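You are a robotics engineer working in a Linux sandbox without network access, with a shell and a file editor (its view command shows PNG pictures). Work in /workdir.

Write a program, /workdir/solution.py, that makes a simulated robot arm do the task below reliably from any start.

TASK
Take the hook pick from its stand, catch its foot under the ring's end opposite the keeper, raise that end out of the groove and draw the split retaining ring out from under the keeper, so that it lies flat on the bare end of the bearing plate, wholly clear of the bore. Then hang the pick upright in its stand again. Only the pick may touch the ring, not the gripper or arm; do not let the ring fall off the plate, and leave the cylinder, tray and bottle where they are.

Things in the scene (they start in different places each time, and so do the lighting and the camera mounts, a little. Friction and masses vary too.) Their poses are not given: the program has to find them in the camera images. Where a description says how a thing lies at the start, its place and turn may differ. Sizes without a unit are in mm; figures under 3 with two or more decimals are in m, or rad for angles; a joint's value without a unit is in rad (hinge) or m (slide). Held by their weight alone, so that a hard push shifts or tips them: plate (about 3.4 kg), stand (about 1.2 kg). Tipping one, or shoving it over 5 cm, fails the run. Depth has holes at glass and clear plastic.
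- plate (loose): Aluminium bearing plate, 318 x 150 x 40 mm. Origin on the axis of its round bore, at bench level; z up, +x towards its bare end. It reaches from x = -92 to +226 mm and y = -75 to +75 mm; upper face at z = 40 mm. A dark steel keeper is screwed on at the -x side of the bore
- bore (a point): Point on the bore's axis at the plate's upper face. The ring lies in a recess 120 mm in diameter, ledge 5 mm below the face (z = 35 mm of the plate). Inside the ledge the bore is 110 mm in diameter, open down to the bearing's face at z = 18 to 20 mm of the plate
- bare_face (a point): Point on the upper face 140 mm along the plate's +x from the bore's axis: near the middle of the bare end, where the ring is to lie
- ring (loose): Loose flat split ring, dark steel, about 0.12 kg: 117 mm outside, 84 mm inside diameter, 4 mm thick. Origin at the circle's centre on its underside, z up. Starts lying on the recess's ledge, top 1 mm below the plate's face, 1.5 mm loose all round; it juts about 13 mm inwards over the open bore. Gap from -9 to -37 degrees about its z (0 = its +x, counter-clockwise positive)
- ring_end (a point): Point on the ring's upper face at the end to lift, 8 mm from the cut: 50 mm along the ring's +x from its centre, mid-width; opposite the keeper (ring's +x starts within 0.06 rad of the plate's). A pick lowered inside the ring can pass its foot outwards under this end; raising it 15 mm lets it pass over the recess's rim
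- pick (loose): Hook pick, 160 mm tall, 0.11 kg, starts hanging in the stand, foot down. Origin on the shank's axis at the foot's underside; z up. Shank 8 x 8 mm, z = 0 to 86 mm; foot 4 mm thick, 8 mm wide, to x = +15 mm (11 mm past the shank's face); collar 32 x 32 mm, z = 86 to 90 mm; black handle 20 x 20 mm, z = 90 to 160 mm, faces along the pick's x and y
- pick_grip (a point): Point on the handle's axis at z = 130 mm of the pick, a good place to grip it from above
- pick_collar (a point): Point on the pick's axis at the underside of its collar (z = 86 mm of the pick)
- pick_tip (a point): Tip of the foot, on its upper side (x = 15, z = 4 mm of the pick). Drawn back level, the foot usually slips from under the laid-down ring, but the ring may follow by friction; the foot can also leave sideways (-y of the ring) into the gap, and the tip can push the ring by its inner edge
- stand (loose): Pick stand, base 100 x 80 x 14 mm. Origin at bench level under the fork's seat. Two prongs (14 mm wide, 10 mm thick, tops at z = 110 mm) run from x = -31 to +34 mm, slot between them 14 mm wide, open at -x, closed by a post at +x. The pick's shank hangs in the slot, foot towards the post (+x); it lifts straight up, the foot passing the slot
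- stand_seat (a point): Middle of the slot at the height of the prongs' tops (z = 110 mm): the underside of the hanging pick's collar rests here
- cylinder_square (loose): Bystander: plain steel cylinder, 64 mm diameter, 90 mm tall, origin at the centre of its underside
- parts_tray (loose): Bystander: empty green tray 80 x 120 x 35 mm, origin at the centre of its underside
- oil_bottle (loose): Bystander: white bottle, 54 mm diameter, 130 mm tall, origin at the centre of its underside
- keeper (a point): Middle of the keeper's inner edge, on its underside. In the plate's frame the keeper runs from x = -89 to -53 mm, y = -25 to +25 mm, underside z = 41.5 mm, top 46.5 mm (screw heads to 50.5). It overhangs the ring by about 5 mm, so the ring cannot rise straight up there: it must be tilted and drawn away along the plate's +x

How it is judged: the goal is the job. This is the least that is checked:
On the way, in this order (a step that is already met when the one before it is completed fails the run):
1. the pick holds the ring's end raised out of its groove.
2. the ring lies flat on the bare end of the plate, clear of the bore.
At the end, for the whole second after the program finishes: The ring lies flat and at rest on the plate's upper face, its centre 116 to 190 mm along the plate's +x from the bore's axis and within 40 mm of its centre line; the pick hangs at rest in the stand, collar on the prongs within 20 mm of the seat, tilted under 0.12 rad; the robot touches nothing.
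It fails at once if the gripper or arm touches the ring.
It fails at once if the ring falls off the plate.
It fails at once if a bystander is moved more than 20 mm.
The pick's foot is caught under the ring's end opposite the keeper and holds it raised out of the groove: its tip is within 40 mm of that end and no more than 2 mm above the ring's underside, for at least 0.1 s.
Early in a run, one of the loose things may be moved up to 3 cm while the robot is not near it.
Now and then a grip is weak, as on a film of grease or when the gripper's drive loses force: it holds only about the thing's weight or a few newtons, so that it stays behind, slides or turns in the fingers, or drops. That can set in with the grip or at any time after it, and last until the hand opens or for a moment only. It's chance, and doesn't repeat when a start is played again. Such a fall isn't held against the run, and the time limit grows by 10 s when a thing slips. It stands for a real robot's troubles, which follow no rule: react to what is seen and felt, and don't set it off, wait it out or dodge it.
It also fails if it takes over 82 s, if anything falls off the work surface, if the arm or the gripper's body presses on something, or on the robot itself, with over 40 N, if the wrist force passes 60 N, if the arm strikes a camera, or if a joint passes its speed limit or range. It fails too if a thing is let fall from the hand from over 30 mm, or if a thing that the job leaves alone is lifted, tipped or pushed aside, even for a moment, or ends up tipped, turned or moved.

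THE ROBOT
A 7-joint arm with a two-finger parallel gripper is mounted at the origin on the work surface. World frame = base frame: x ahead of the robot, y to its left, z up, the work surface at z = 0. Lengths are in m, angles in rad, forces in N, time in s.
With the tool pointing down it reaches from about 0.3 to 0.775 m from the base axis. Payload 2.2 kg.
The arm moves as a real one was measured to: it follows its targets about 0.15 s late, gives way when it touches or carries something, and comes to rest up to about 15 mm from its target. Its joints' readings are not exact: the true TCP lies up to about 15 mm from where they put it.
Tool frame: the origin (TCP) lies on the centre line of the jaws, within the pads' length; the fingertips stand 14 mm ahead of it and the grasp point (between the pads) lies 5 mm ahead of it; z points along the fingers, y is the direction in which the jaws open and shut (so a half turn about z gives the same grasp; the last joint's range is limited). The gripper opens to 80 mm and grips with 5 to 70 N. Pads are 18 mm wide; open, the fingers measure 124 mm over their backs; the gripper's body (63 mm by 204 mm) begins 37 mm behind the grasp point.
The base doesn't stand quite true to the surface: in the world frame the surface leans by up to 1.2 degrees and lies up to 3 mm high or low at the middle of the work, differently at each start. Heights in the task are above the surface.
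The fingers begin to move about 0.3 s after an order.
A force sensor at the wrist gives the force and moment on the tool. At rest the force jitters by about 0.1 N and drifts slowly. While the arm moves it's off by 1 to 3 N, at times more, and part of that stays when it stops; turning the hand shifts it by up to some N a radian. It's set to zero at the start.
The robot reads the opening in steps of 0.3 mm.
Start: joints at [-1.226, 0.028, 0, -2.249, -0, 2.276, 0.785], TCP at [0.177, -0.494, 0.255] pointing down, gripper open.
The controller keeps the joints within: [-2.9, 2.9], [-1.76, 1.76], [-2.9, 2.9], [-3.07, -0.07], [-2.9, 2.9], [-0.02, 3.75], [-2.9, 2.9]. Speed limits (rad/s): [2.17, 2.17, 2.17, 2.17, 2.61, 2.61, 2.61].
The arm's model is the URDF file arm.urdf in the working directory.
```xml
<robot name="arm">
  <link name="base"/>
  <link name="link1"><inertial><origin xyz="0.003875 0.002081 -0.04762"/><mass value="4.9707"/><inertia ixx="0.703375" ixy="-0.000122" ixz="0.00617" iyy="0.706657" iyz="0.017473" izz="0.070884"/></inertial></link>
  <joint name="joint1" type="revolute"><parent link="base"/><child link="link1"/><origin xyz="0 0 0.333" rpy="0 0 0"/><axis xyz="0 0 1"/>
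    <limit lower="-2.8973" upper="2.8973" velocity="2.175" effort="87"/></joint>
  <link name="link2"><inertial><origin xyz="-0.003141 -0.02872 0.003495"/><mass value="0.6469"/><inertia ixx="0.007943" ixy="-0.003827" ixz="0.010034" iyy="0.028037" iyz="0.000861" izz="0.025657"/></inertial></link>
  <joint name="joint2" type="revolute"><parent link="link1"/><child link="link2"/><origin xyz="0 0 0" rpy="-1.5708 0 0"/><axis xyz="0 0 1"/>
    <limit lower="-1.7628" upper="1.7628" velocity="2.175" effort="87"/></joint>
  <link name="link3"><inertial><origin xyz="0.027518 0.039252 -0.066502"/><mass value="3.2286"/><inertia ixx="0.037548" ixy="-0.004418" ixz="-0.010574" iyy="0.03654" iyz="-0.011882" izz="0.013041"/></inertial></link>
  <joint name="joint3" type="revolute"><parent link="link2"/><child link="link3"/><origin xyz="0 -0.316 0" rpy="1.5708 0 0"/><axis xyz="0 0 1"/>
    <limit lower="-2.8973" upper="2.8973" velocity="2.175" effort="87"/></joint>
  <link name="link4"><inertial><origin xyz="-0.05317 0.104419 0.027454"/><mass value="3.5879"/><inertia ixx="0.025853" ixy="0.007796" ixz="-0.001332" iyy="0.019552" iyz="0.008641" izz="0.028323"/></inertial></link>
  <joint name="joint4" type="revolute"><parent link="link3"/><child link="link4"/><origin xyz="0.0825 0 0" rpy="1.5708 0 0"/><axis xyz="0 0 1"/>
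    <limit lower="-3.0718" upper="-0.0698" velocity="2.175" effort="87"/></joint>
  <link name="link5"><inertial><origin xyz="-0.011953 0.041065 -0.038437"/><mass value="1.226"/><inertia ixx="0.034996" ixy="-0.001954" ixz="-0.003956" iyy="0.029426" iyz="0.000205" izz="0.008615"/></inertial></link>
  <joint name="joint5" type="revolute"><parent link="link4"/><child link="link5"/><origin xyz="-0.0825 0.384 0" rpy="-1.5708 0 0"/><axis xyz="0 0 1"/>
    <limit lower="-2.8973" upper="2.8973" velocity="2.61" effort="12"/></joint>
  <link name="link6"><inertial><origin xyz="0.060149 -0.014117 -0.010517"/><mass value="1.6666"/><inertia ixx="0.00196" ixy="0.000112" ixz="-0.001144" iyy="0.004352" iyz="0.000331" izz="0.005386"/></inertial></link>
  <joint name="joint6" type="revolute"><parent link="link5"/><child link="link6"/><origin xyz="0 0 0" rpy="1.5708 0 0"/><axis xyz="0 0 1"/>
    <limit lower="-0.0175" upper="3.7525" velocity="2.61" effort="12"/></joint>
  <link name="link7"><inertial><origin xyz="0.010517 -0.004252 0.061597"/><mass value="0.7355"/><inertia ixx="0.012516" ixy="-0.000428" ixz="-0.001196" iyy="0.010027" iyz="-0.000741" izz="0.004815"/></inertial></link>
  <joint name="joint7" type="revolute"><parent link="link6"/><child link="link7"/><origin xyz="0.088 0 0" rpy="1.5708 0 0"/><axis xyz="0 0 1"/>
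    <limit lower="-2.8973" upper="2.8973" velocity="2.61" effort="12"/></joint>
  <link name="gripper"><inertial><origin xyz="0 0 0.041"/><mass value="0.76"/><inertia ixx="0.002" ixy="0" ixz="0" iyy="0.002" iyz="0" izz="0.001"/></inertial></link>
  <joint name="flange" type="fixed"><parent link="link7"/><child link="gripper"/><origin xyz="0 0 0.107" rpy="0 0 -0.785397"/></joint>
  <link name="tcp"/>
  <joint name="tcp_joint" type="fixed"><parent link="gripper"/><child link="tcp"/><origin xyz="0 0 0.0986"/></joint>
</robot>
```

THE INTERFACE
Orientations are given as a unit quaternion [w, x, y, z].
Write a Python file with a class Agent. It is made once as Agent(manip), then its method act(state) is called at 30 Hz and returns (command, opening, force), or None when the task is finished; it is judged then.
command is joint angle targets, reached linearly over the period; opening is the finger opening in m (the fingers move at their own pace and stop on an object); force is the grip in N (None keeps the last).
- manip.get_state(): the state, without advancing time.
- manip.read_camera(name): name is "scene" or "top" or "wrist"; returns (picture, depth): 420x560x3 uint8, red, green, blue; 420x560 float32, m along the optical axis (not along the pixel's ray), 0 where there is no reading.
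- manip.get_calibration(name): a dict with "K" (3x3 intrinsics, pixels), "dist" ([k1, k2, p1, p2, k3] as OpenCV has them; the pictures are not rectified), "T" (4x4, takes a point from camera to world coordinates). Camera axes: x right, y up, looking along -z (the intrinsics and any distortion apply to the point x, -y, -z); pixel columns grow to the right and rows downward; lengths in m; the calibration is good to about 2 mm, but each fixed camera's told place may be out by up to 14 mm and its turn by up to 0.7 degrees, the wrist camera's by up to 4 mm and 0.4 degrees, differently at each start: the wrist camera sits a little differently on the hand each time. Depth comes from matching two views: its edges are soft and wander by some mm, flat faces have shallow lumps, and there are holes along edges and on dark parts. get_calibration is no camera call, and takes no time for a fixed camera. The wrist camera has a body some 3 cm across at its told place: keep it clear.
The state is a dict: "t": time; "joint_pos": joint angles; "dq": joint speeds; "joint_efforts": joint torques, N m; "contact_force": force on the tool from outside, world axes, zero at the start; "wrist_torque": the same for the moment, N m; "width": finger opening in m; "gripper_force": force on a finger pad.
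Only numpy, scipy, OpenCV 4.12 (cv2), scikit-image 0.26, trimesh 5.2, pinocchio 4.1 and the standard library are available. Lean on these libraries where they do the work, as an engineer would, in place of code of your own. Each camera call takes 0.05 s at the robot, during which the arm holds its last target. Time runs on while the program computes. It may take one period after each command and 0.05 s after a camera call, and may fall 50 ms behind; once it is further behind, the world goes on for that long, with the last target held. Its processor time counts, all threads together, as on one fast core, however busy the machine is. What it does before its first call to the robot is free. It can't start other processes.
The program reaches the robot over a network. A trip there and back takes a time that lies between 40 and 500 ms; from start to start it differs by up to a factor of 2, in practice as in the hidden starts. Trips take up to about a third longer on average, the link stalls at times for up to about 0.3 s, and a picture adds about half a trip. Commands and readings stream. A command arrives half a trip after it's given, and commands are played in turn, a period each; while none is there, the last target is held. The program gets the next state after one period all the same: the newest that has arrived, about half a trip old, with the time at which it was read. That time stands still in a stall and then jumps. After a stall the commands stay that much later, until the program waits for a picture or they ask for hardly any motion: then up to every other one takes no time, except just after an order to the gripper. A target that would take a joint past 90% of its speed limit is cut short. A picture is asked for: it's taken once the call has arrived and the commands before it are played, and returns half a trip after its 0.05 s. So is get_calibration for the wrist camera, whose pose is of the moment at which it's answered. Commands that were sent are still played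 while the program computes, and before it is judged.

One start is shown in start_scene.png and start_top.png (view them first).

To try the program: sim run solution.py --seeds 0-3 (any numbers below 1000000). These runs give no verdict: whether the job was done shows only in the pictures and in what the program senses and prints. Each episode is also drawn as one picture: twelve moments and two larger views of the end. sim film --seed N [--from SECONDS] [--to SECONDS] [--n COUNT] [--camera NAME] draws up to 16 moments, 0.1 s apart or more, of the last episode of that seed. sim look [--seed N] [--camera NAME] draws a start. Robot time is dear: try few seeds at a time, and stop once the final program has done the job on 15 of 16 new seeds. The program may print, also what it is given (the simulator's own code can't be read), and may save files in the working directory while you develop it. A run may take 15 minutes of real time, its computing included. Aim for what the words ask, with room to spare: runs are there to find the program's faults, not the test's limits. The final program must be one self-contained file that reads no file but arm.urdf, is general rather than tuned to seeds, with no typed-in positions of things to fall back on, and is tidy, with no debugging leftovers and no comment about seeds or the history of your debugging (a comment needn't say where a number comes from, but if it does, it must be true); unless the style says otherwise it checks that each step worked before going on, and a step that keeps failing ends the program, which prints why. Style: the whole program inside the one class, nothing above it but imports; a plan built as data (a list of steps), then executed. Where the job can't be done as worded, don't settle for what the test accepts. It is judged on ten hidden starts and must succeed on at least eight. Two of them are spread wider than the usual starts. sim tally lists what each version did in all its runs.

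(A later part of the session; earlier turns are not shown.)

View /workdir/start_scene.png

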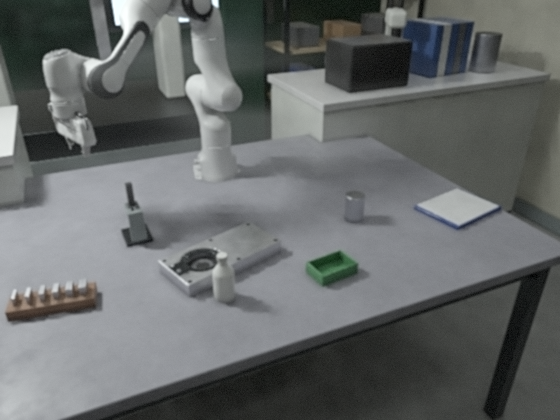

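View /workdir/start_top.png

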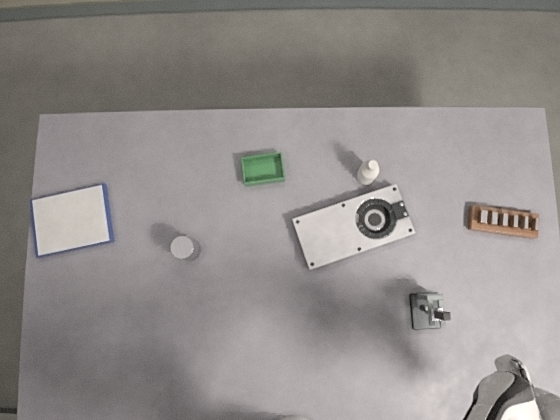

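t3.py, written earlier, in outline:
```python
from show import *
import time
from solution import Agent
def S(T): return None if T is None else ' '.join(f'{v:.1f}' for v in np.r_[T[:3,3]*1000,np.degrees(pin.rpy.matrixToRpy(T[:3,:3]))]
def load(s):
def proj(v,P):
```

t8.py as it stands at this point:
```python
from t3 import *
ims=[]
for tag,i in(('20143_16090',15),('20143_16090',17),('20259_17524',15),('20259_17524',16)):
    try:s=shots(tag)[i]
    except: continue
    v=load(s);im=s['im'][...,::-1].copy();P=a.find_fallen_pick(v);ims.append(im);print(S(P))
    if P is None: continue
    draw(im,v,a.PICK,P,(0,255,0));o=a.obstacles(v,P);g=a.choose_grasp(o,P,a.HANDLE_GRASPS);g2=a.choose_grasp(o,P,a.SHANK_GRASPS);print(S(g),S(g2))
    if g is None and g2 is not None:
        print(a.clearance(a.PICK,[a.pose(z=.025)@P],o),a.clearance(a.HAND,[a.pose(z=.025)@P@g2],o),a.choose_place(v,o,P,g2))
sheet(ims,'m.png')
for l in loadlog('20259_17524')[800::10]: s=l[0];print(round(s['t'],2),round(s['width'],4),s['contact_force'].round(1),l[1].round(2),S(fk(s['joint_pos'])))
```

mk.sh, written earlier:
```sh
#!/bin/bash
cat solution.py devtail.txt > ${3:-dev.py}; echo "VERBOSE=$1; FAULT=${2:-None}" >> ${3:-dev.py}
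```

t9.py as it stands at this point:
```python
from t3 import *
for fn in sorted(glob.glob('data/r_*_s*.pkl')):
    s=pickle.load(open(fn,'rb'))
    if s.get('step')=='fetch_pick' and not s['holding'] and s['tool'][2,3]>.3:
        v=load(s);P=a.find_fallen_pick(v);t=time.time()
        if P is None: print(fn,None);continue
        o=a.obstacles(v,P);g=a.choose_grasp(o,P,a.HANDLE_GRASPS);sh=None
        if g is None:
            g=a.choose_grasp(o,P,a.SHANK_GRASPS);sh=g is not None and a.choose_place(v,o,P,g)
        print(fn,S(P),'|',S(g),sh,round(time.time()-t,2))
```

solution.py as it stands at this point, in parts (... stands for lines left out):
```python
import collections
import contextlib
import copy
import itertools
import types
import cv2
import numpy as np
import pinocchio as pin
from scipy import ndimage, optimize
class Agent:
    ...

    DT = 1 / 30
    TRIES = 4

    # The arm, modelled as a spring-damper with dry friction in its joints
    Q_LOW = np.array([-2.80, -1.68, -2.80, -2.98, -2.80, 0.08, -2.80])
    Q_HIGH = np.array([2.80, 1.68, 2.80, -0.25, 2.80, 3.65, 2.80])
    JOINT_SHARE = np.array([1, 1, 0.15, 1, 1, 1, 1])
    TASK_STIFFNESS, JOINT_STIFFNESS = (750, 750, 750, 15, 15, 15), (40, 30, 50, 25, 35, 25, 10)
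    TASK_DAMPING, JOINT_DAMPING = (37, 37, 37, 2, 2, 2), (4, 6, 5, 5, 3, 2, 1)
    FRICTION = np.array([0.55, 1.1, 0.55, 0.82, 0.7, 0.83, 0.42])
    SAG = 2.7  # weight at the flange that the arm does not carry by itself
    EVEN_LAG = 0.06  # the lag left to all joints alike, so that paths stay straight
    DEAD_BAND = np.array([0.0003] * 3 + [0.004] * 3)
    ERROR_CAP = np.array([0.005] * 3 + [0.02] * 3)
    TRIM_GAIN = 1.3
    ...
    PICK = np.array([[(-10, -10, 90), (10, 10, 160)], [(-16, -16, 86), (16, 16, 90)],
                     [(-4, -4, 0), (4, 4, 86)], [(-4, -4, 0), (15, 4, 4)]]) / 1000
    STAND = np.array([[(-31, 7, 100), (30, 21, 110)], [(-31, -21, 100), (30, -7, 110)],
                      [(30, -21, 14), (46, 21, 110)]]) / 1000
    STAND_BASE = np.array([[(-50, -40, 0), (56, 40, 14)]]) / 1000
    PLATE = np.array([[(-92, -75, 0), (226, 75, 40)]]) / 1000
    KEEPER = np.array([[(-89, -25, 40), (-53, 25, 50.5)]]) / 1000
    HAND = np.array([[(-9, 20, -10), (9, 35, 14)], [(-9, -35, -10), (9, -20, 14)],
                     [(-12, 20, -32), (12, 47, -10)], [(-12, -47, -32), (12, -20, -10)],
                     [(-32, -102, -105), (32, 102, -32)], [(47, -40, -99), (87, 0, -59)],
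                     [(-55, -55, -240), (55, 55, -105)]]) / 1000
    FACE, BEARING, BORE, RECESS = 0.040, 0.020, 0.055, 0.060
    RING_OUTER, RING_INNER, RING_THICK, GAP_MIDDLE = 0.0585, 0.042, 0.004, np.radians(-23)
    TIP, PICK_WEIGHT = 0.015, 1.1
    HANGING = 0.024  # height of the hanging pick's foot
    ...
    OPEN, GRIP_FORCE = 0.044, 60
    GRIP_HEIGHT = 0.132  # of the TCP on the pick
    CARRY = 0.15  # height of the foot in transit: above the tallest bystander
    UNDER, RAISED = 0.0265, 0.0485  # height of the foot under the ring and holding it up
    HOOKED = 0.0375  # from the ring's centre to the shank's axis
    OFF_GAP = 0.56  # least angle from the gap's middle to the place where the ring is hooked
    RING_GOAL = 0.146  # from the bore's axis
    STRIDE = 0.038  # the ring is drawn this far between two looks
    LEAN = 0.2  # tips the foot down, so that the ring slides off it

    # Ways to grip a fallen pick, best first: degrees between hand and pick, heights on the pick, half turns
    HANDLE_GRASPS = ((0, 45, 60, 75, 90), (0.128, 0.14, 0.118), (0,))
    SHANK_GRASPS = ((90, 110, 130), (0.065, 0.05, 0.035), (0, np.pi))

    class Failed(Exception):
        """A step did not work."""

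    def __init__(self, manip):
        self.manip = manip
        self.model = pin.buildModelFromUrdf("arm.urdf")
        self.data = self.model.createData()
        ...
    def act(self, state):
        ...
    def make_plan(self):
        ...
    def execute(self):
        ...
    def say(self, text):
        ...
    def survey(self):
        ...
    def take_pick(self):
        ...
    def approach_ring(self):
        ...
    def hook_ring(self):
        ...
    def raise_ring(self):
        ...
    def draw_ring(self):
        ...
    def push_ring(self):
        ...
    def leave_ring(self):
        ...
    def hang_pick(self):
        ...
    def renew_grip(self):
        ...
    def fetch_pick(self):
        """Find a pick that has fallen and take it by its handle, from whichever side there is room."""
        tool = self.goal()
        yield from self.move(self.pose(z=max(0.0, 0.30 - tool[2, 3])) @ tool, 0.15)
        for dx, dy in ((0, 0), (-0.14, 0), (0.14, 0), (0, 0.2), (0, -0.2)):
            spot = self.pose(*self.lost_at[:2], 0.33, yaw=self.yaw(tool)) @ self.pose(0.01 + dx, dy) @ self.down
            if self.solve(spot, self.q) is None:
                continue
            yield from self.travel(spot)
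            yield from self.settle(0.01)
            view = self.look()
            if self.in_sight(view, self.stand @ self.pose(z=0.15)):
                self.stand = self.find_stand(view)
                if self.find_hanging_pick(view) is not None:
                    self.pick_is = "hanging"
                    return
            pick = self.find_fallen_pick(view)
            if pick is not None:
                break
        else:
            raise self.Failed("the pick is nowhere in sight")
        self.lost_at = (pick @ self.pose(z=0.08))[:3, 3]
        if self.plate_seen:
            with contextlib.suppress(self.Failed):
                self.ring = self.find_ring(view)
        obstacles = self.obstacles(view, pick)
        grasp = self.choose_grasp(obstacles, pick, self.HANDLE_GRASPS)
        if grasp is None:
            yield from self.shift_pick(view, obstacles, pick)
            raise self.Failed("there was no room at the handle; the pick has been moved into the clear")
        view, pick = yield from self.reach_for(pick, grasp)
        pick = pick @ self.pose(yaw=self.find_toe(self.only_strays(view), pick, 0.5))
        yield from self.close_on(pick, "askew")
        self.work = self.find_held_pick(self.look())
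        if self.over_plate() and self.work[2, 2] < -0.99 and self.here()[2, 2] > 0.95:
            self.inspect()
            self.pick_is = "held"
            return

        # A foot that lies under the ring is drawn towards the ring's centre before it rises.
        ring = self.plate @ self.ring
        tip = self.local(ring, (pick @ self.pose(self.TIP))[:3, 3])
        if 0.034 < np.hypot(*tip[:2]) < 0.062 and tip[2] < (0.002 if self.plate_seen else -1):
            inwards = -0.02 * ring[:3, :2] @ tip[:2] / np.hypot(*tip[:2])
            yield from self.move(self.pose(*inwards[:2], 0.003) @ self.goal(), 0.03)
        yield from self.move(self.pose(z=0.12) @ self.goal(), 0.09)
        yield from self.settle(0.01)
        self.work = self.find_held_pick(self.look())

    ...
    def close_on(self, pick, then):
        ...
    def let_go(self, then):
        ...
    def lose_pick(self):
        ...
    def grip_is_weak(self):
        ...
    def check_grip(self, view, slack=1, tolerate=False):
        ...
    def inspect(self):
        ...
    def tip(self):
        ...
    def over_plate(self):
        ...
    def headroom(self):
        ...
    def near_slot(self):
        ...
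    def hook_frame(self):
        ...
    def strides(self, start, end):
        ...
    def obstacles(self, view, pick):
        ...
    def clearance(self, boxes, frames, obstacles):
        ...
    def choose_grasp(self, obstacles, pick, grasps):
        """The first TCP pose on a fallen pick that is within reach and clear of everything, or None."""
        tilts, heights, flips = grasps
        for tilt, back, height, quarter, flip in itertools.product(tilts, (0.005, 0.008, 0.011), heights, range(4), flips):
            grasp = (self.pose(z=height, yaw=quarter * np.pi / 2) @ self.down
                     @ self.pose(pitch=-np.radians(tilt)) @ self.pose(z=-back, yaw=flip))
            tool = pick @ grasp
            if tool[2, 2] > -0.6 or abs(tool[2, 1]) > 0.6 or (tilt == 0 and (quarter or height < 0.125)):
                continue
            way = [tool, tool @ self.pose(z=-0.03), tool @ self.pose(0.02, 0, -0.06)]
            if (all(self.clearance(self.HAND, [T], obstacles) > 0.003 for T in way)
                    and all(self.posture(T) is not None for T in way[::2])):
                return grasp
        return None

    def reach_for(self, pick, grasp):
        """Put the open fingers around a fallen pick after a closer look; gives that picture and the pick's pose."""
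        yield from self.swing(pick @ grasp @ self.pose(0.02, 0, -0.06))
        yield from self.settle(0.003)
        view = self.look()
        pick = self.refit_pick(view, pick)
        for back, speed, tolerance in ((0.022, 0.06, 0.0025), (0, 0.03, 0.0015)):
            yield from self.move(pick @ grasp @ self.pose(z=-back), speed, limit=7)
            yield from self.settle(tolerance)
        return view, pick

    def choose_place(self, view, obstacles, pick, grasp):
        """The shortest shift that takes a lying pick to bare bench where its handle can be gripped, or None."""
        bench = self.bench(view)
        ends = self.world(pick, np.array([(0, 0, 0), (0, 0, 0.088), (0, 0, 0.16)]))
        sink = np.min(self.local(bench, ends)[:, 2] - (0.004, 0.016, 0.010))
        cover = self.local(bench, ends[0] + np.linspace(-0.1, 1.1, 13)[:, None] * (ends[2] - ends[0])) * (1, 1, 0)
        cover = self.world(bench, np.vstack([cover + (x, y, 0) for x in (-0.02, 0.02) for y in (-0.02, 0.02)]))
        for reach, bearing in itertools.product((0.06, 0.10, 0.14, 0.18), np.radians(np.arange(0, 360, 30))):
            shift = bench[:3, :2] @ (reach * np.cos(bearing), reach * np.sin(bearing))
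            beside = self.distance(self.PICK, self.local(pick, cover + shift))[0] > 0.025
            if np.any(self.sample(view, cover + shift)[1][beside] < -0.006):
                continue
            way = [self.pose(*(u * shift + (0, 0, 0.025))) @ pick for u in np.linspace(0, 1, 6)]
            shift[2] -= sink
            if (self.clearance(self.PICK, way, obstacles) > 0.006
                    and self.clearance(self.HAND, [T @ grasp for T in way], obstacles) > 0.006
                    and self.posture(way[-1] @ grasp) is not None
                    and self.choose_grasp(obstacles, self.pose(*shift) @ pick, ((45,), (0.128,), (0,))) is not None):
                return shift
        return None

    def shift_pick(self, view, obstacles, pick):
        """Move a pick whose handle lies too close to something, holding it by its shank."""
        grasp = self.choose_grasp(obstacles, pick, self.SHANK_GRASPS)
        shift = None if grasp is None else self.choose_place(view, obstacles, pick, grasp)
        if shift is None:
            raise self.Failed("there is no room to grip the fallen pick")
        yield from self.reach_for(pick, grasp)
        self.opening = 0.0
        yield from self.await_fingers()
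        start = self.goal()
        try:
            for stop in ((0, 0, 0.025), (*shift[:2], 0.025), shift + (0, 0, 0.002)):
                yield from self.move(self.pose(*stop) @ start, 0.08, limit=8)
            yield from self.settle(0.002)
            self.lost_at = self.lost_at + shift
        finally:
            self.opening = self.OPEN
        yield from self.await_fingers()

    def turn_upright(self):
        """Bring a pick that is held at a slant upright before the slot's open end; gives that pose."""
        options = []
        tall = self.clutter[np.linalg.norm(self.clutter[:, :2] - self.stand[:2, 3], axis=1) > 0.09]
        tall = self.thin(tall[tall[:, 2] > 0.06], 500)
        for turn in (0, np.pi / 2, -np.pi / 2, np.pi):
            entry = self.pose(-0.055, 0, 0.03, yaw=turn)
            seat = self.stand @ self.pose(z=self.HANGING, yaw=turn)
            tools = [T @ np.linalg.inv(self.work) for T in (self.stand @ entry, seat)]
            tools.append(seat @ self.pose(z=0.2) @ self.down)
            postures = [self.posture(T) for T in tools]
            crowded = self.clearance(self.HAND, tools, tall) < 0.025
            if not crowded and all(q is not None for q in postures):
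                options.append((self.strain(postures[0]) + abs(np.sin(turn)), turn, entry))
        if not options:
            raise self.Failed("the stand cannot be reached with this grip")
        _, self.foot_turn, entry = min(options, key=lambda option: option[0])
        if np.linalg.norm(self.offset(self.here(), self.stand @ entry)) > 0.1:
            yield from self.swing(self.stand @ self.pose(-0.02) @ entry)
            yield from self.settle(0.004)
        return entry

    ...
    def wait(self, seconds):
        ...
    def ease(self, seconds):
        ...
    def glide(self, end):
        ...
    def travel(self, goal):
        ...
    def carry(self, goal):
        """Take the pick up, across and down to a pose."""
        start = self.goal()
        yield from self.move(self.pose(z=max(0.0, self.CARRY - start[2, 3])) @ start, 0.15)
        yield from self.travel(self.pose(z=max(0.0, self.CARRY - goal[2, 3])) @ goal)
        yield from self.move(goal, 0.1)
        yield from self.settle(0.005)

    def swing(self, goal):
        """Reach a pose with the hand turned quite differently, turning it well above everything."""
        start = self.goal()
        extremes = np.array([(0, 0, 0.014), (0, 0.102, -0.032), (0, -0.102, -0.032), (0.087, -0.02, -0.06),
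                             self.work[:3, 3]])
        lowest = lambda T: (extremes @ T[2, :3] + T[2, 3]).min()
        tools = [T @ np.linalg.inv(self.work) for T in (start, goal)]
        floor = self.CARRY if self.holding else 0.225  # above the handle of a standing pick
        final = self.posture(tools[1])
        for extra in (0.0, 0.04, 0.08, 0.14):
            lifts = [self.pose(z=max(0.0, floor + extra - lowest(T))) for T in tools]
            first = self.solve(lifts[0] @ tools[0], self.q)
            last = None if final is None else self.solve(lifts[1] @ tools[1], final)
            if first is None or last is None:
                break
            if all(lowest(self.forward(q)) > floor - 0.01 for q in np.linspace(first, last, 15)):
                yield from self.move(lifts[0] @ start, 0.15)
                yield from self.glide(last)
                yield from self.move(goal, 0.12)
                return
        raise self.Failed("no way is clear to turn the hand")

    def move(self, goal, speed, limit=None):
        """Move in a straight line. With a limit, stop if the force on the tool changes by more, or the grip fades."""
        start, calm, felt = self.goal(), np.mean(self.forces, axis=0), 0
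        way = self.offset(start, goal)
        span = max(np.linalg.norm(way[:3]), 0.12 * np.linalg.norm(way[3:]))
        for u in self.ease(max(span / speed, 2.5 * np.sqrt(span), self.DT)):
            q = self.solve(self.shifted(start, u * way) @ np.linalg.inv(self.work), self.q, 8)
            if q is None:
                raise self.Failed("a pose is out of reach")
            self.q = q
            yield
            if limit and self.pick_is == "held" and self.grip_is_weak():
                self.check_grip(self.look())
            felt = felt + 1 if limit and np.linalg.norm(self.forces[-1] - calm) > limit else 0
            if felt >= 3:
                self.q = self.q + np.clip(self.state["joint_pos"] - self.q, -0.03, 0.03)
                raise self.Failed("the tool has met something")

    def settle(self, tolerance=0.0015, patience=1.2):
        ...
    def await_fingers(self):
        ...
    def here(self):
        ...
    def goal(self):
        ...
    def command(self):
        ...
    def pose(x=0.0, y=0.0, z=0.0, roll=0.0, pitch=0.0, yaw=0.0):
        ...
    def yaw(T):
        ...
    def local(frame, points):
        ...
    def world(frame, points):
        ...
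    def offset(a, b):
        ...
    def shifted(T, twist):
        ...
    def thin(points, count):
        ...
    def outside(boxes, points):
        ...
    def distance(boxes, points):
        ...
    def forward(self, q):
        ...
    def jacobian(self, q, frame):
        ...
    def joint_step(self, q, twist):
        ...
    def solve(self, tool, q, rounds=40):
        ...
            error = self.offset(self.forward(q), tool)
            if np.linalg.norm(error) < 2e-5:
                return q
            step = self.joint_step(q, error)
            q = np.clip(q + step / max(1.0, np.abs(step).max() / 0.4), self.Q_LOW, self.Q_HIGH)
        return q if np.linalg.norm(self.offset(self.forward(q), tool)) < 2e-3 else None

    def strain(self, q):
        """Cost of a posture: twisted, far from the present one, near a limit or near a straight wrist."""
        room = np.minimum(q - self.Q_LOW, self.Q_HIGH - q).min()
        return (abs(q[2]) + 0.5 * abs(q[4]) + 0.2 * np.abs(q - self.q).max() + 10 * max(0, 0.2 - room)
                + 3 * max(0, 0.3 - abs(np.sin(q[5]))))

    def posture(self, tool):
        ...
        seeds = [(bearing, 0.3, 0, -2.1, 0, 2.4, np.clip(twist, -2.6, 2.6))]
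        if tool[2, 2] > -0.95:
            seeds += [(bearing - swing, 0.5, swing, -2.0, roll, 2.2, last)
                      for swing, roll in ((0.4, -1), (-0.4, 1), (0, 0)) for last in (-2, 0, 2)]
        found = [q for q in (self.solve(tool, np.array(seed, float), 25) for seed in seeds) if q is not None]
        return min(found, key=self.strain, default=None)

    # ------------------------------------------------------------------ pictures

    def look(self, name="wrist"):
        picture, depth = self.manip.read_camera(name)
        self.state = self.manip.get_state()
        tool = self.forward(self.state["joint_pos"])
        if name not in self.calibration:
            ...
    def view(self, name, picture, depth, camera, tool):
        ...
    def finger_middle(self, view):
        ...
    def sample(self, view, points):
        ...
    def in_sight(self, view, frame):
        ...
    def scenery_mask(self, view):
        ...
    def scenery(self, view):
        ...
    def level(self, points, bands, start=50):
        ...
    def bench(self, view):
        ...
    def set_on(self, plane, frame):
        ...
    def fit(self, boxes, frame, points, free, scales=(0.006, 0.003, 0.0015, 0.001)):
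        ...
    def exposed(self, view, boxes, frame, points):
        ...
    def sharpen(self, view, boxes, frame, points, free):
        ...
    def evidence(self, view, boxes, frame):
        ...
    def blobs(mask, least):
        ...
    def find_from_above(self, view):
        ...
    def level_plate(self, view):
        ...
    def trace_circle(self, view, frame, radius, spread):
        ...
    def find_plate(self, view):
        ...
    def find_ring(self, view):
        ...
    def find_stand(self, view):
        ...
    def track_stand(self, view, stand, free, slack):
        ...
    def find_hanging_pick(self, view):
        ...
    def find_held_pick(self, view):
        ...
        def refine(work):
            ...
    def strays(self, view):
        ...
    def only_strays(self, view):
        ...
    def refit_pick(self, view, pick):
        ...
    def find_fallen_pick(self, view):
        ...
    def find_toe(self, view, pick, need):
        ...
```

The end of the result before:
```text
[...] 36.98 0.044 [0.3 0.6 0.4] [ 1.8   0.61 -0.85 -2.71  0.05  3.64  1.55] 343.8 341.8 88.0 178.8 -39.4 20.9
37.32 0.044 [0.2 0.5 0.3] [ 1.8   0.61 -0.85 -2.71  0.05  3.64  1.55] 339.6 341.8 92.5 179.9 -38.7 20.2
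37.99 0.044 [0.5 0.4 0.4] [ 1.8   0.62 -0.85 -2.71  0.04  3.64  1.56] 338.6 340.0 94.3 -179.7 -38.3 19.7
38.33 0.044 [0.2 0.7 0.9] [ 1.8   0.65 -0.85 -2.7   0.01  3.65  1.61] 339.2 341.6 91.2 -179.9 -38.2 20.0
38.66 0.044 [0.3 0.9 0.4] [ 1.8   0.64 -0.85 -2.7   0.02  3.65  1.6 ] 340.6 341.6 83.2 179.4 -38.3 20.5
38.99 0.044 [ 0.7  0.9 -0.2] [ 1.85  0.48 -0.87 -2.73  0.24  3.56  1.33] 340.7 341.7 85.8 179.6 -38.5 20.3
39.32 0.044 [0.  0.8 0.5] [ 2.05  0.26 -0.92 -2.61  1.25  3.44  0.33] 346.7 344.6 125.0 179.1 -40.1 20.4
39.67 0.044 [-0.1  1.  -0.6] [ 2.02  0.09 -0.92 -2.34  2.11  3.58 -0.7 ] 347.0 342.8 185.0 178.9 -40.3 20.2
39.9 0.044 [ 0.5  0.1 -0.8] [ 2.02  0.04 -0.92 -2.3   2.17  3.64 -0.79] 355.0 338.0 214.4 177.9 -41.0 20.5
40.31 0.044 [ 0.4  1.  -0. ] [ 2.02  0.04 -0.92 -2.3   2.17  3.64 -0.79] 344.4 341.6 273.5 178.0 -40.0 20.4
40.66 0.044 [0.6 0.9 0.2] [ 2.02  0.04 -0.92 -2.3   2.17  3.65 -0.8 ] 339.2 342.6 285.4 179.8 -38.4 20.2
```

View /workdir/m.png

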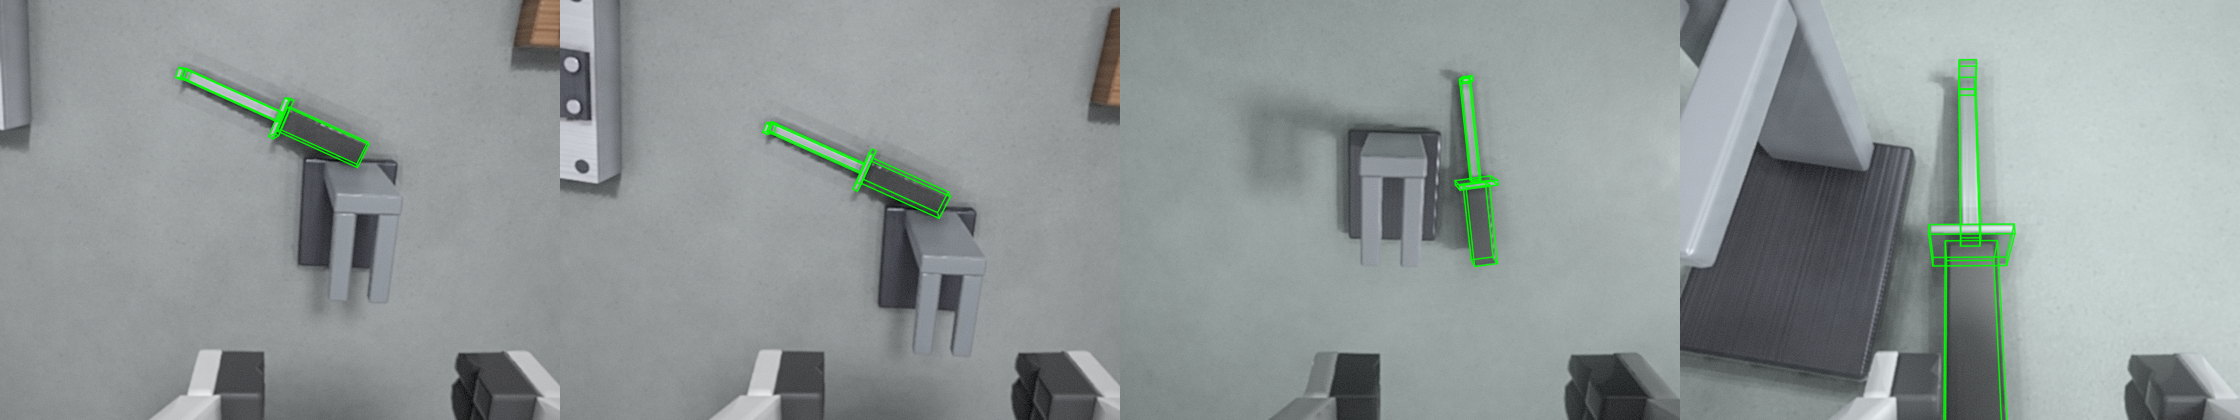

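```bash
cd /workdir; python3 - <<'E'
s=open('solution.py').read()
def rep(a,b):
    global s
    assert s.count(a)==1,(s.count(a),a)
    s=s.replace(a,b)
def between(a,b,new):
    global s
    i=s.index(a);j=s.index(b,i) if b else len(s);s=s[:i]+new+s[j:]
between("    def strain","    # ------------------------------------------------------------------ pictures",'''    def room(self, q):
        return np.minimum(q - self.Q_LOW, self.Q_HIGH - q).min()

    def strain(self, q):
        """Cost of a posture: twisted, far from the present one, near a limit or near a straight wrist."""
        return (abs(q[2]) + 0.5 * abs(q[4]) + 0.2 * np.abs(q - self.q).max() + 10 * max(0, 0.2 - self.room(q))
                + 3 * max(0, 0.3 - abs(np.sin(q[5]))))

    def posture(self, tool, onwards=()):
        """The least strained joint angles for a TCP pose from which the further poses follow easily, or None."""
        def leads_on(q):
            further = [self.solve(T, q, 15) for T in onwards]
            return all(p is not None and self.room(p) > 0.08 and np.abs(p - q).max() < 0.9 for p in further)

        bearing = np.arctan2(tool[1, 3], tool[0, 3])
        twist = (np.pi / 4 + bearing - self.yaw(tool) + np.pi) % (2 * np.pi) - np.pi
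        seeds = [(bearing, 0.3, 0, -2.1, 0, 2.4, np.clip(twist, -2.6, 2.6))]
        if tool[2, 2] > -0.95:
            seeds += [(bearing - swing, 0.5, swing, -2.0, roll, 2.2, last)
                      for swing, roll in ((0.4, -1), (-0.4, 1), (0, 0)) for last in (-2, 0, 2)]
        found = [q for q in (self.solve(tool, np.array(seed, float), 25) for seed in seeds) if q is not None]
        return next(filter(leads_on, sorted(found, key=self.strain)), None)

''')
rep("and all(self.posture(T) is not None for T in way[::2])):","and self.posture(way[2], self.down_and_up(tool)) is not None):")
rep("yield from self.swing(pick @ grasp @ self.pose(0.02, 0, -0.06))","yield from self.swing(pick @ grasp @ self.pose(0.02, 0, -0.06), self.down_and_up(pick @ grasp))")
rep("    def reach_for",'''    def down_and_up(self, tool):
        return [tool, self.pose(z=0.15) @ tool]

    def reach_for''')
rep("    def swing(self, goal):","    def swing(self, goal, onwards=()):")
rep("final = self.posture(tools[1])","final = self.posture(tools[1], onwards)")
rep('''            tools = [T @ np.linalg.inv(self.work) for T in (self.stand @ entry, seat)]
            tools.append(seat @ self.pose(z=0.2) @ self.down)
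            postures = [self.posture(T) for T in tools]
            crowded = self.clearance(self.HAND, tools, tall) < 0.025
            if not crowded and all(q is not None for q in postures):
                options.append((self.strain(postures[0]) + abs(np.sin(turn)), turn, entry))
''','''            start, end = (T @ np.linalg.inv(self.work) for T in (self.stand @ self.pose(-0.01) @ entry, seat))
            onwards = [end, end @ self.pose(z=-0.06), self.pose(z=0.13) @ start]
            q = self.posture(start, onwards)
            if (q is not None and self.clearance(self.HAND, [start, end], tall) > 0.025
                    and self.posture(seat @ self.pose(z=0.2) @ self.down) is not None):
                options.append((self.strain(q) + abs(np.sin(turn)), turn, entry, onwards))
''')
rep("_, self.foot_turn, entry = min(options","_, self.foot_turn, entry, onwards = min(options")
rep("self.swing(self.stand @ self.pose(-0.02) @ entry)","self.swing(self.stand @ self.pose(-0.01) @ entry, onwards)")
rep('''            self.q = q
            yield
            if limit and self.pick_is''','''            periods = int(np.abs(q - self.q).max() / (self.JOINT_SPEED * self.DT)) + 1
            for self.q in np.linspace(self.q, q, periods + 1)[1:]:
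                yield
            if limit and self.pick_is''')
rep("    JOINT_SHARE =","    JOINT_SPEED = 1.2\n    JOINT_SHARE =")
rep("if np.any(self.sample(view, cover + shift)[1][beside] < -0.006):","if np.sum(self.sample(view, cover + shift)[1][beside] < -0.006) > 1:")
rep("self.clearance(self.PICK, way, obstacles) > 0.006","self.clearance(self.PICK, way[1:], obstacles) > 0.004")
open('solution.py','w').write(s)
E
python3 t9.py
./mk.sh 0 "('hang_pick',1.0,0.024,0.4)" d1.py;./mk.sh 0 "('hang_pick',1.6,0.024,0.4)" d2.py
(sim run d1.py --seeds 23; sim run d2.py --seeds 16) | cut -c1-150
```

```text
data/r_16993_12300_s04.pkl 450.9 40.2 49.7 -0.0 -85.8 86.7 | 3.5 0.0 121.5 180.0 45.0 0.0 None 0.14
data/r_17978_30853_s15.pkl 503.0 337.9 15.6 -0.0 -82.4 -21.3 | 8.0 0.0 65.0 151.1 90.0 -28.9 [-0.    -0.1    0.001] 1.02
data/r_17978_30853_s16.pkl 503.0 337.3 15.2 0.0 -82.7 -21.2 | 8.0 0.0 65.0 151.1 90.0 -28.9 None 1.47
data/r_17978_30853_s17.pkl 503.2 337.2 15.1 -0.0 -82.7 -21.0 | 8.0 0.0 65.0 151.1 90.0 -28.9 None 1.0
data/r_17978_30853_s18.pkl 503.0 337.1 15.1 -0.0 -82.5 -21.3 | 8.0 0.0 65.0 151.1 90.0 -28.9 [ 0.07   -0.1212  0.003 ] 1.44
data/r_18209_1494_s08.pkl 633.3 -59.6 33.3 0.0 -68.4 83.2 | 3.5 0.0 131.5 180.0 45.0 0.0 None 0.14
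data/r_18209_1494_s09.pkl None
data/r_18209_1494_s10.pkl 632.0 -59.2 30.2 0.0 -67.9 82.5 | 3.5 0.0 131.5 180.0 45.0 0.0 None 0.11
data/r_18456_3841_s04.pkl 539.2 229.6 11.5 -0.0 -73.5 73.3 | 3.5 0.0 131.5 180.0 45.0 0.0 None 0.14
data/r_19106_7677_s03.pkl 513.8 233.9 32.7 -1.0 -0.5 8.9 | 0.0 0.0 133.0 180.0 -0.0 0.0 None 0.13
data/r_19297_9548_s10.pkl 496.7 -108.6 45.5 0.1 -1.0 107.0 | 0.0 0.0 133.0 180.0 -0.0 0.0 None 0.09
data/r_19297_9548_s11.pkl None
data/r_19781_12597_s15.pkl 554.0 -246.3 17.8 -0.0 -80.0 76.6 | 8.0 0.0 65.0 151.1 90.0 -28.9 [-0.18    0.     -0.0014] 1.19
data/r_19781_12597_s16.pkl 554.3 -247.3 18.3 0.0 -80.0 77.0 | 8.0 0.0 65.0 151.1 90.0 -28.9 [-0.0899  0.1558 -0.0064] 1.46
data/r_19781_12597_s17.pkl 554.9 -247.3 19.3 -0.0 -80.2 77.0 | 8.0 0.0 65.0 151.1 90.0 -28.9 [-0.0899  0.1558 -0.0067] 1.44
data/r_19781_12597_s18.pkl 554.9 -246.3 18.2 0.0 -80.1 77.1 | 8.0 0.0 65.0 151.1 90.0 -28.9 [ 0.0866 -0.05    0.0036] 1.15
data/r_20143_16090_s15.pkl 586.1 -269.6 19.4 -0.0 -80.7 61.3 | 8.0 0.0 65.0 151.1 90.0 -28.9 None 0.64
data/r_20143_16090_s16.pkl 586.5 -269.7 19.4 -0.0 -80.4 61.5 | 8.0 0.0 65.0 151.1 90.0 -28.9 None 0.99
data/r_20143_16090_s17.pkl 587.0 -269.9 20.4 -0.0 -80.6 61.6 | 11.0 0.0 65.0 151.1 90.0 -28.9 None 1.01
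data/r_20143_16090_s18.pkl 586.7 -270.0 20.1 -0.0 -80.7 61.5 | 11.0 0.0 65.0 151.1 90.0 -28.9 None 1.17
data/r_20259_17524_s15.pkl 483.8 391.5 15.3 -0.0 -83.6 19.8 | 4.3 0.0 130.5 180.0 60.0 0.0 None 0.8
seed 23: ran (45.57 s, 0.62 s of it while the program computed)
  peaks (forces smoothed over 0.04 s; joint_speed as a share of its limit): {'wrist_N': 3.33, 'joint_speed': 0.47}
  printed:
    tag 20462_18922
      0.0 s  survey
      0.2 s  take_pick
      8.6 s  approach_ring
     13.4 s  hook_ring
     15.7 s  raise_ring
     16.9 s  draw_ring
     22.7 s  leave_ring
     25.6 s  hang_pick
       FAULT ('hang_pick', 1.0, 0.024, 0.4) 26.5833
     27.6 s  hang_pick failed: the pick has left the fingers
     28.1 s  fetch_pick
     38.5 s  leave_ring
     38.5 s  hang_pick
     43.8 s  hang_pick failed: the stand's shape is not recognised
     43.8 s  leave_ring
     43.8 s  hang_pick
     44.0 s  hang_pick failed: the stand's shape is not recognised
     44.0 s  leave_ring
     44.0 s  hang_pick
     44.2 s  hang_pick failed: the stand's shape is not recognised
     44.2 s  giving up: this step keeps failing
seed 23 drawn, picture: /workdir/pics/film_35_23.png
1 run
seed 16: ran (51.34 s, 0.72 s of it while the program computed)
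  peaks (forces smoothed over 0.04 s; joint_speed as a share of its limit): {'wrist_N': 2.76, 'joint_speed': 0.61}
  printed:
    tag 20613_20500
      0.0 s  survey
      0.2 s  take_pick
      9.9 s  approach_ring
     15.3 s  hook_ring
     17.7 s  raise_ring
     19.1 s  draw_ring
     25.0 s  leave_ring
     28.0 s  hang_pick
       FAULT ('hang_pick', 1.6, 0.024, 0.4) 29.6417
     30.7 s  hang_pick failed: the pick has left the fingers
     31.0 s  fetch_pick
     43.8 s  leave_ring
     43.8 s  hang_pick
     49.5 s  hang_pick failed: the stand's shape is not recognised
     49.5 s  leave_ring
     49.5 s  hang_pick
     49.7 s  hang_pick failed: the stand's shape is not recognised
     49.8 s  leave_ring
     49.8 s  hang_pick
     50.0 s  hang_pick failed: the stand's shape is not recognised
     50.0 s  giving up: this step keeps failing
seed 16 drawn, picture: /workdir/pics/film_36_16.png
1 run
```

```bash
cd /workdir; cat > t8.py <<'E'
from t3 import *
ims=[]
for tag in('20462_18922','20613_20500'):
    Sx=shots(tag)
    for s in (Sx[15],Sx[16],Sx[-4],Sx[-3]):
        v=load(s);im=s['im'][...,::-1].copy();ims.append(im);draw(im,v,a.STAND,a.stand,(0,0,255))
        if a.holding:draw(im,v,a.PICK,v.tool@a.work,(0,255,0));print(S(a.work),'|',S(np.linalg.inv(a.stand)@v.tool@a.work))
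sheet(ims,'m.png')
E
python3 t8.py
```

View /workdir/m.png

```text
119.3 0.2 7.0 -180.0 89.2 0.0 | 104.1 165.4 126.2 5.8 -82.0 79.8
119.1 0.2 7.3 -180.0 89.1 0.0 | -63.6 -0.5 26.9 0.1 -0.3 89.9
107.4 0.9 70.5 -180.0 59.4 0.0 | 68.7 -33.3 121.3 5.2 -81.2 11.1
107.5 0.8 70.7 -180.0 59.4 0.0 | -66.0 0.3 31.5 -0.2 -0.3 -179.9
```

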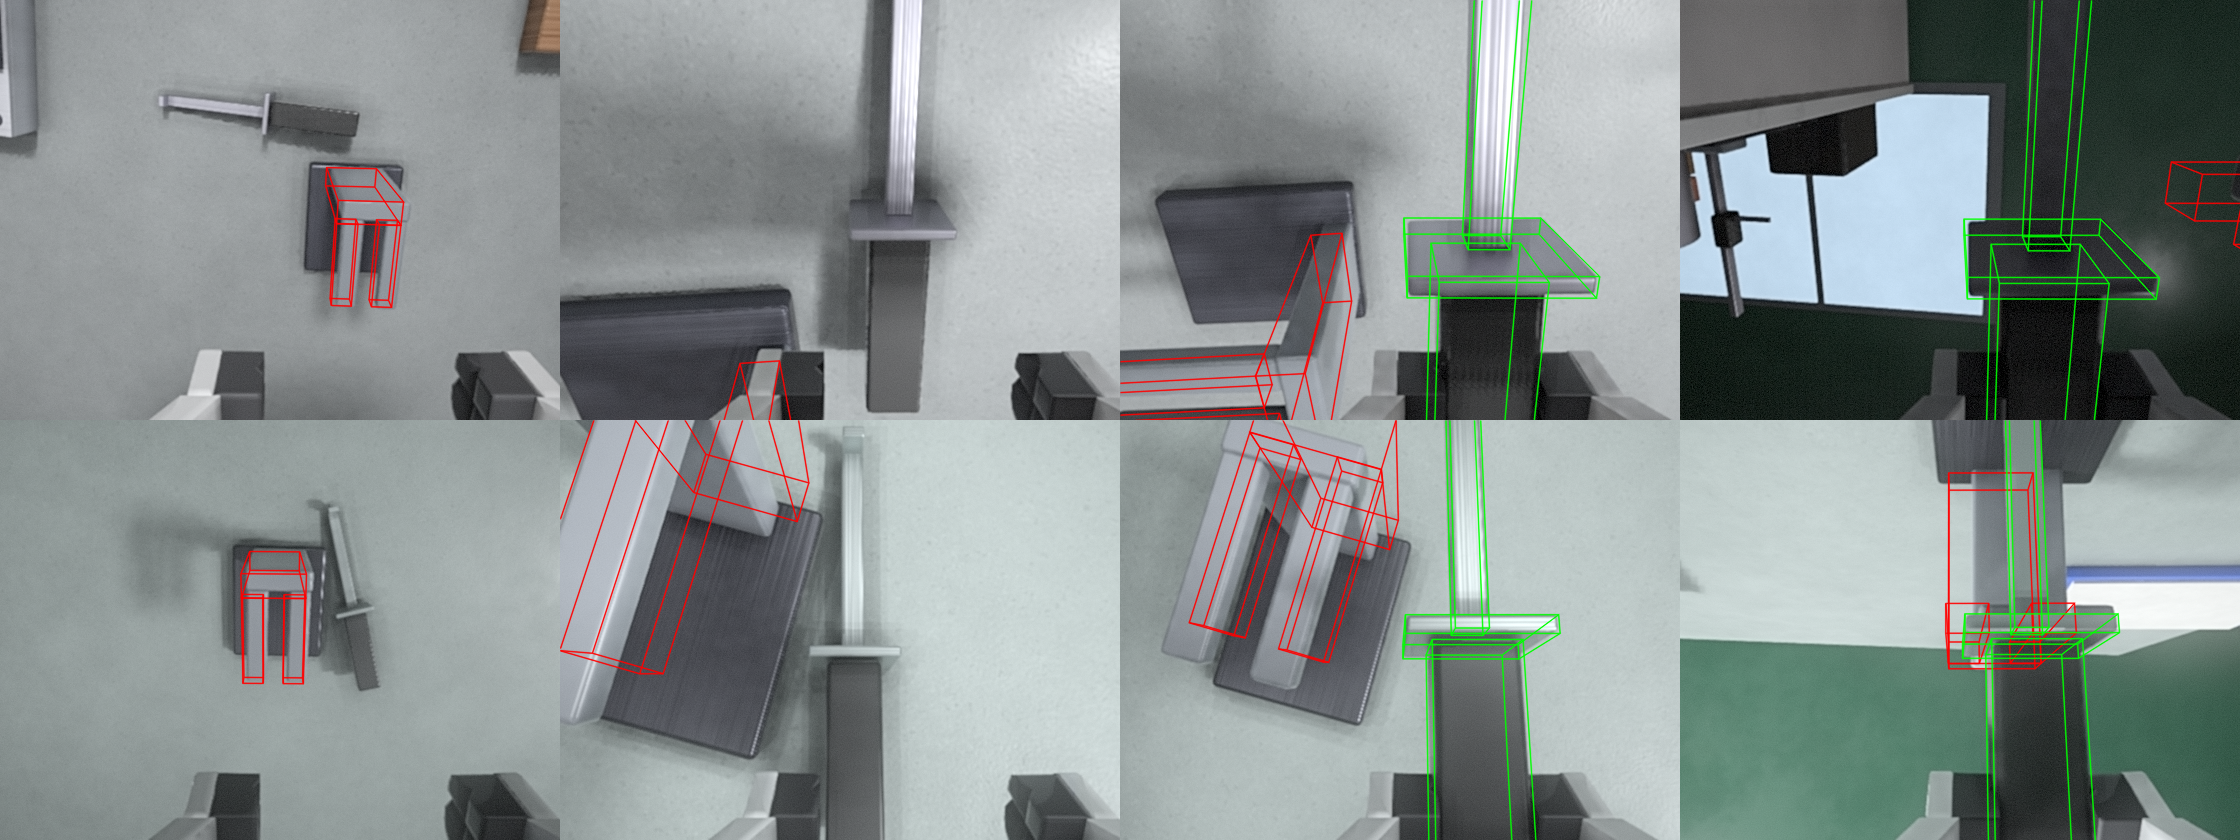

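```bash
cd /workdir; python3 - <<'E'
s=open('solution.py').read()
def rep(a,b):
    global s
    assert s.count(a)==1,(s.count(a),a)
    s=s.replace(a,b)
def between(a,b,new):
    global s
    i=s.index(a);j=s.index(b,i) if b else len(s);s=s[:i]+new+s[j:]
between("    # Ways to grip a fallen","    class Failed",'''    # Ways to grip a fallen pick, best first: degrees between hand and pick, heights on the pick, half turns.
    # To hang it the camera has to see the fork, which limits the angle.
    HANGING_GRASPS = ((0, 45), (0.128, 0.14, 0.118), (0,))
    SHIFTING_GRASPS = ((90, 110, 130), (0.065, 0.11, 0.05, 0.128, 0.035), (0, np.pi))

''')
s=s.replace("HANDLE_GRASPS","HANGING_GRASPS").replace("SHANK_GRASPS","SHIFTING_GRASPS")
between("    def choose_place","    def turn_upright",'''    def choose_place(self, view, obstacles, pick, grasp):
        """A pose on bare bench, close to a lying pick's, in which it can be gripped for hanging; or None."""
        bench = self.bench(view)
        axis = self.local(bench, self.world(pick, np.outer((0, 0.088, 0.16), (0, 0, 1))))
        sink = np.min(axis[:, 2] - (0.004, 0.016, 0.010))
        pivot = self.set_on(bench, self.pose(*(pick @ grasp)[:3, 3]))
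        cover = np.array([(x, y, z) for x in (-0.02, 0.02) for y in (-0.02, 0.02) for z in np.linspace(-0.015, 0.175, 13)])

        def moved(x, y, z, turn):
            return pivot @ self.pose(x, y, z, yaw=turn) @ np.linalg.inv(pivot) @ pick

        for reach, turn, bearing in itertools.product((0.06, 0.11, 0.16), (0, 0.6, -0.6, 1.2, -1.2),
                                                      np.radians(np.arange(0, 360, 30))):
            x, y = reach * np.cos(bearing), reach * np.sin(bearing)
            place = moved(x, y, -sink, turn)
            ground = self.world(bench, self.local(bench, self.world(place, cover)) * (1, 1, 0))
            beside = self.distance(self.PICK, self.local(pick, ground))[0] > 0.025
            if np.sum(self.sample(view, ground)[1][beside] < -0.006) > 1:
                continue
            way = [moved(u * x, u * y, 0.025, u * turn) for u in (0.25, 0.5, 0.75, 1)]
            if (self.clearance(self.PICK, way, obstacles) > 0.004
                    and self.clearance(self.HAND, [T @ grasp for T in way + [place]], obstacles) > 0.002
                    and self.choose_grasp(obstacles, place, ((45,), (0.128,), (0,))) is not None
                    and self.posture(pick @ grasp, [way[1] @ grasp, place @ grasp], stretch=1.8) is not None):
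                return place
        return None

    def shift_pick(self, view, obstacles, pick):
        """Move a pick that cannot be gripped for hanging as it lies."""
        grasp = self.choose_grasp(obstacles, pick, self.SHIFTING_GRASPS)
        place = None if grasp is None else self.choose_place(view, obstacles, pick, grasp)
        if place is None:
            raise self.Failed("there is no room to grip the fallen pick")
        yield from self.reach_for(pick, grasp)
        self.opening = 0.0
        yield from self.await_fingers()
        start = self.goal()
        end = self.shifted(start, self.offset(pick @ grasp, place @ grasp))
        high = max(start[2, 3], end[2, 3]) + 0.025
        try:
            for stop in (start, end):
                yield from self.move(self.pose(z=high - stop[2, 3]) @ stop, 0.08, limit=8)
            yield from self.move(self.pose(z=0.003) @ end, 0.05, limit=8)
            yield from self.settle(0.002)
            self.lost_at = (place @ self.pose(z=0.08))[:3, 3]
        finally:
            self.opening = self.OPEN
        yield from self.await_fingers()

''')
rep("def posture(self, tool, onwards=()):","def posture(self, tool, onwards=(), stretch=0.9):")
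rep("np.abs(p - q).max() < 0.9 for","np.abs(p - q).max() < stretch for")
rep('''"there was no room at the handle; the pick has been moved into the clear"''','''"the pick could not be gripped for hanging where it lay, and has been moved"''')
open('solution.py','w').write(s)
E
sed -i 's/HANDLE_GRASPS/HANGING_GRASPS/; s/SHANK_GRASPS/SHIFTING_GRASPS/; s/sh=g is not None and a.choose_place(v,o,P,g)/sh=g is not None and S(a.choose_place(v,o,P,g))/' t9.py; python3 t9.py
./mk.sh 0 "('hang_pick',1.0,0.024,0.4)" d1.py;./mk.sh 0 "('hang_pick',1.6,0.024,0.4)" d2.py
(sim run d1.py --seeds 23; sim run d2.py --seeds 16) | cut -c1-150
```

```text
data/r_16993_12300_s04.pkl 450.9 40.2 49.7 -0.0 -85.8 86.7 | 3.5 0.0 121.5 180.0 45.0 0.0 None 0.18
data/r_17978_30853_s15.pkl 503.0 337.9 15.6 -0.0 -82.4 -21.3 | 8.0 0.0 65.0 151.1 90.0 -28.9 542.0 312.0 16.8 -8.4 -81.4 55.7 3.38
data/r_17978_30853_s16.pkl 503.0 337.3 15.2 0.0 -82.7 -21.2 | 8.0 0.0 65.0 151.1 90.0 -28.9 541.8 311.4 16.3 -8.6 -81.6 56.0 3.47
data/r_17978_30853_s17.pkl 503.2 337.2 15.1 -0.0 -82.7 -21.0 | 8.0 0.0 65.0 151.1 90.0 -28.9 541.7 311.3 16.2 -8.4 -81.6 56.0 3.4
data/r_17978_30853_s18.pkl 503.0 337.1 15.1 -0.0 -82.5 -21.3 | 8.0 0.0 65.0 151.1 90.0 -28.9 541.9 311.1 16.3 -8.3 -81.4 55.6 3.29
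data/r_18209_1494_s08.pkl 633.3 -59.6 33.3 0.0 -68.4 83.2 | 3.5 0.0 131.5 180.0 45.0 0.0 None 0.16
data/r_18209_1494_s09.pkl None
data/r_18209_1494_s10.pkl 632.0 -59.2 30.2 0.0 -67.9 82.5 | 3.5 0.0 131.5 180.0 45.0 0.0 None 0.12
data/r_18456_3841_s04.pkl 539.2 229.6 11.5 -0.0 -73.5 73.3 | 3.5 0.0 131.5 180.0 45.0 0.0 None 0.15
data/r_19106_7677_s03.pkl 513.8 233.9 32.7 -1.0 -0.5 8.9 | 0.0 0.0 133.0 180.0 -0.0 0.0 None 0.11
data/r_19297_9548_s10.pkl 496.7 -108.6 45.5 0.1 -1.0 107.0 | 0.0 0.0 133.0 180.0 -0.0 0.0 None 0.12
data/r_19297_9548_s11.pkl None
data/r_19781_12597_s15.pkl 554.0 -246.3 17.8 -0.0 -80.0 76.6 | 5.0 0.0 110.0 151.1 90.0 -28.9 545.2 -155.6 14.6 7.4 -79.7 103.7 1.4
data/r_19781_12597_s16.pkl 554.3 -247.3 18.3 0.0 -80.0 77.0 | 5.0 0.0 110.0 151.1 90.0 -28.9 545.5 -157.1 15.4 7.5 -79.6 104.0 1.78
data/r_19781_12597_s17.pkl 554.9 -247.3 19.3 -0.0 -80.2 77.0 | 5.0 0.0 110.0 151.1 90.0 -28.9 546.1 -157.0 16.1 7.7 -79.8 103.8 1.69
data/r_19781_12597_s18.pkl 554.9 -246.3 18.2 0.0 -80.1 77.1 | 5.0 0.0 110.0 151.1 90.0 -28.9 546.1 -156.1 15.2 7.5 -79.7 104.1 1.68
data/r_20143_16090_s15.pkl 586.1 -269.6 19.4 -0.0 -80.7 61.3 | 8.0 0.0 65.0 151.1 90.0 -28.9 618.9 -273.1 20.2 -4.7 -83.2 -2.8 0.96
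data/r_20143_16090_s16.pkl 586.5 -269.7 19.4 -0.0 -80.4 61.5 | 8.0 0.0 65.0 151.1 90.0 -28.9 589.6 -281.1 20.4 -4.1 -83.0 -3.1 2.66
data/r_20143_16090_s17.pkl 587.0 -269.9 20.4 -0.0 -80.6 61.6 | 11.0 0.0 65.0 151.1 90.0 -28.9 590.0 -280.8 21.1 -4.2 -83.2 -3.0 2.61
data/r_20143_16090_s18.pkl 586.7 -270.0 20.1 -0.0 -80.7 61.5 | 11.0 0.0 65.0 151.1 90.0 -28.9 589.7 -281.0 20.9 -4.4 -83.3 -2.9 2.57
data/r_20259_17524_s15.pkl 483.8 391.5 15.3 -0.0 -83.6 19.8 | None False 1.52
data/r_20462_18922_s15.pkl 572.6 -247.0 18.2 -0.0 -80.1 77.8 | 5.0 0.0 110.0 151.1 90.0 -28.9 459.5 -183.6 14.9 15.1 -80.1 131.6 1.65
data/r_20613_20500_s15.pkl 469.0 403.8 14.8 -0.0 -83.5 25.6 | None False 1.27
seed 23: ran (91.09 s, 1.72 s of it while the program computed)
  peaks (forces smoothed over 0.04 s; joint_speed as a share of its limit): {'wrist_N': 6.93, 'joint_speed': 0.52}
  printed:
    tag 20869_22138
      0.0 s  survey
      0.2 s  take_pick
      8.4 s  approach_ring
     12.4 s  hook_ring
     14.9 s  raise_ring
     16.2 s  draw_ring
     21.9 s  leave_ring
     24.9 s  hang_pick
       FAULT ('hang_pick', 1.0, 0.024, 0.4) 25.875
     26.9 s  hang_pick failed: the pick has left the fingers
     27.4 s  fetch_pick
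     39.3 s  fetch_pick failed: the pick could not be gripped for hanging where it lay, and has been moved
     39.3 s  fetch_pick
     51.6 s  fetch_pick failed: the pick could not be gripped for hanging where it lay, and has been moved
     51.6 s  fetch_pick
     64.6 s  fetch_pick failed: the pick could not be gripped for hanging where it lay, and has been moved
     64.7 s  fetch_pick
     76.0 s  leave_ring
     76.0 s  hang_pick
            [29] stand 456.5 -391.0 17.3 -2.1 -0.8 -6.9 | pick -2.7 -1.0 23.5 -0.0 0.0 0.4 | ring 150.4 -2.0 39.8 0.0 0.0 -8.0
     89.7 s  done
seed 23 drawn, picture: /workdir/pics/film_37_23.png
1 run
seed 16: ran (59.06 s, 0.54 s of it while the program computed)
  peaks (forces smoothed over 0.04 s; joint_speed as a share of its limit): {'wrist_N': 3.17, 'joint_speed': 0.62}
  printed:
    tag 21140_24053
      0.0 s  survey
      0.2 s  take_pick
     10.2 s  approach_ring
     15.9 s  hook_ring
     18.2 s  raise_ring
     19.5 s  draw_ring
     25.5 s  leave_ring
     28.5 s  hang_pick
       FAULT ('hang_pick', 1.6, 0.024, 0.4) 30.1417
     31.2 s  hang_pick failed: the pick has left the fingers
     31.5 s  fetch_pick
     43.0 s  leave_ring
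     43.0 s  hang_pick
            [23] stand 381.0 434.2 9.5 -0.4 -1.1 11.0 | pick -0.5 0.3 23.5 0.0 0.0 1.0 | ring 149.6 -2.7 39.9 -0.0 0.1 -5.0
     57.6 s  done
seed 16 drawn, picture: /workdir/pics/film_38_16.png
1 run
```

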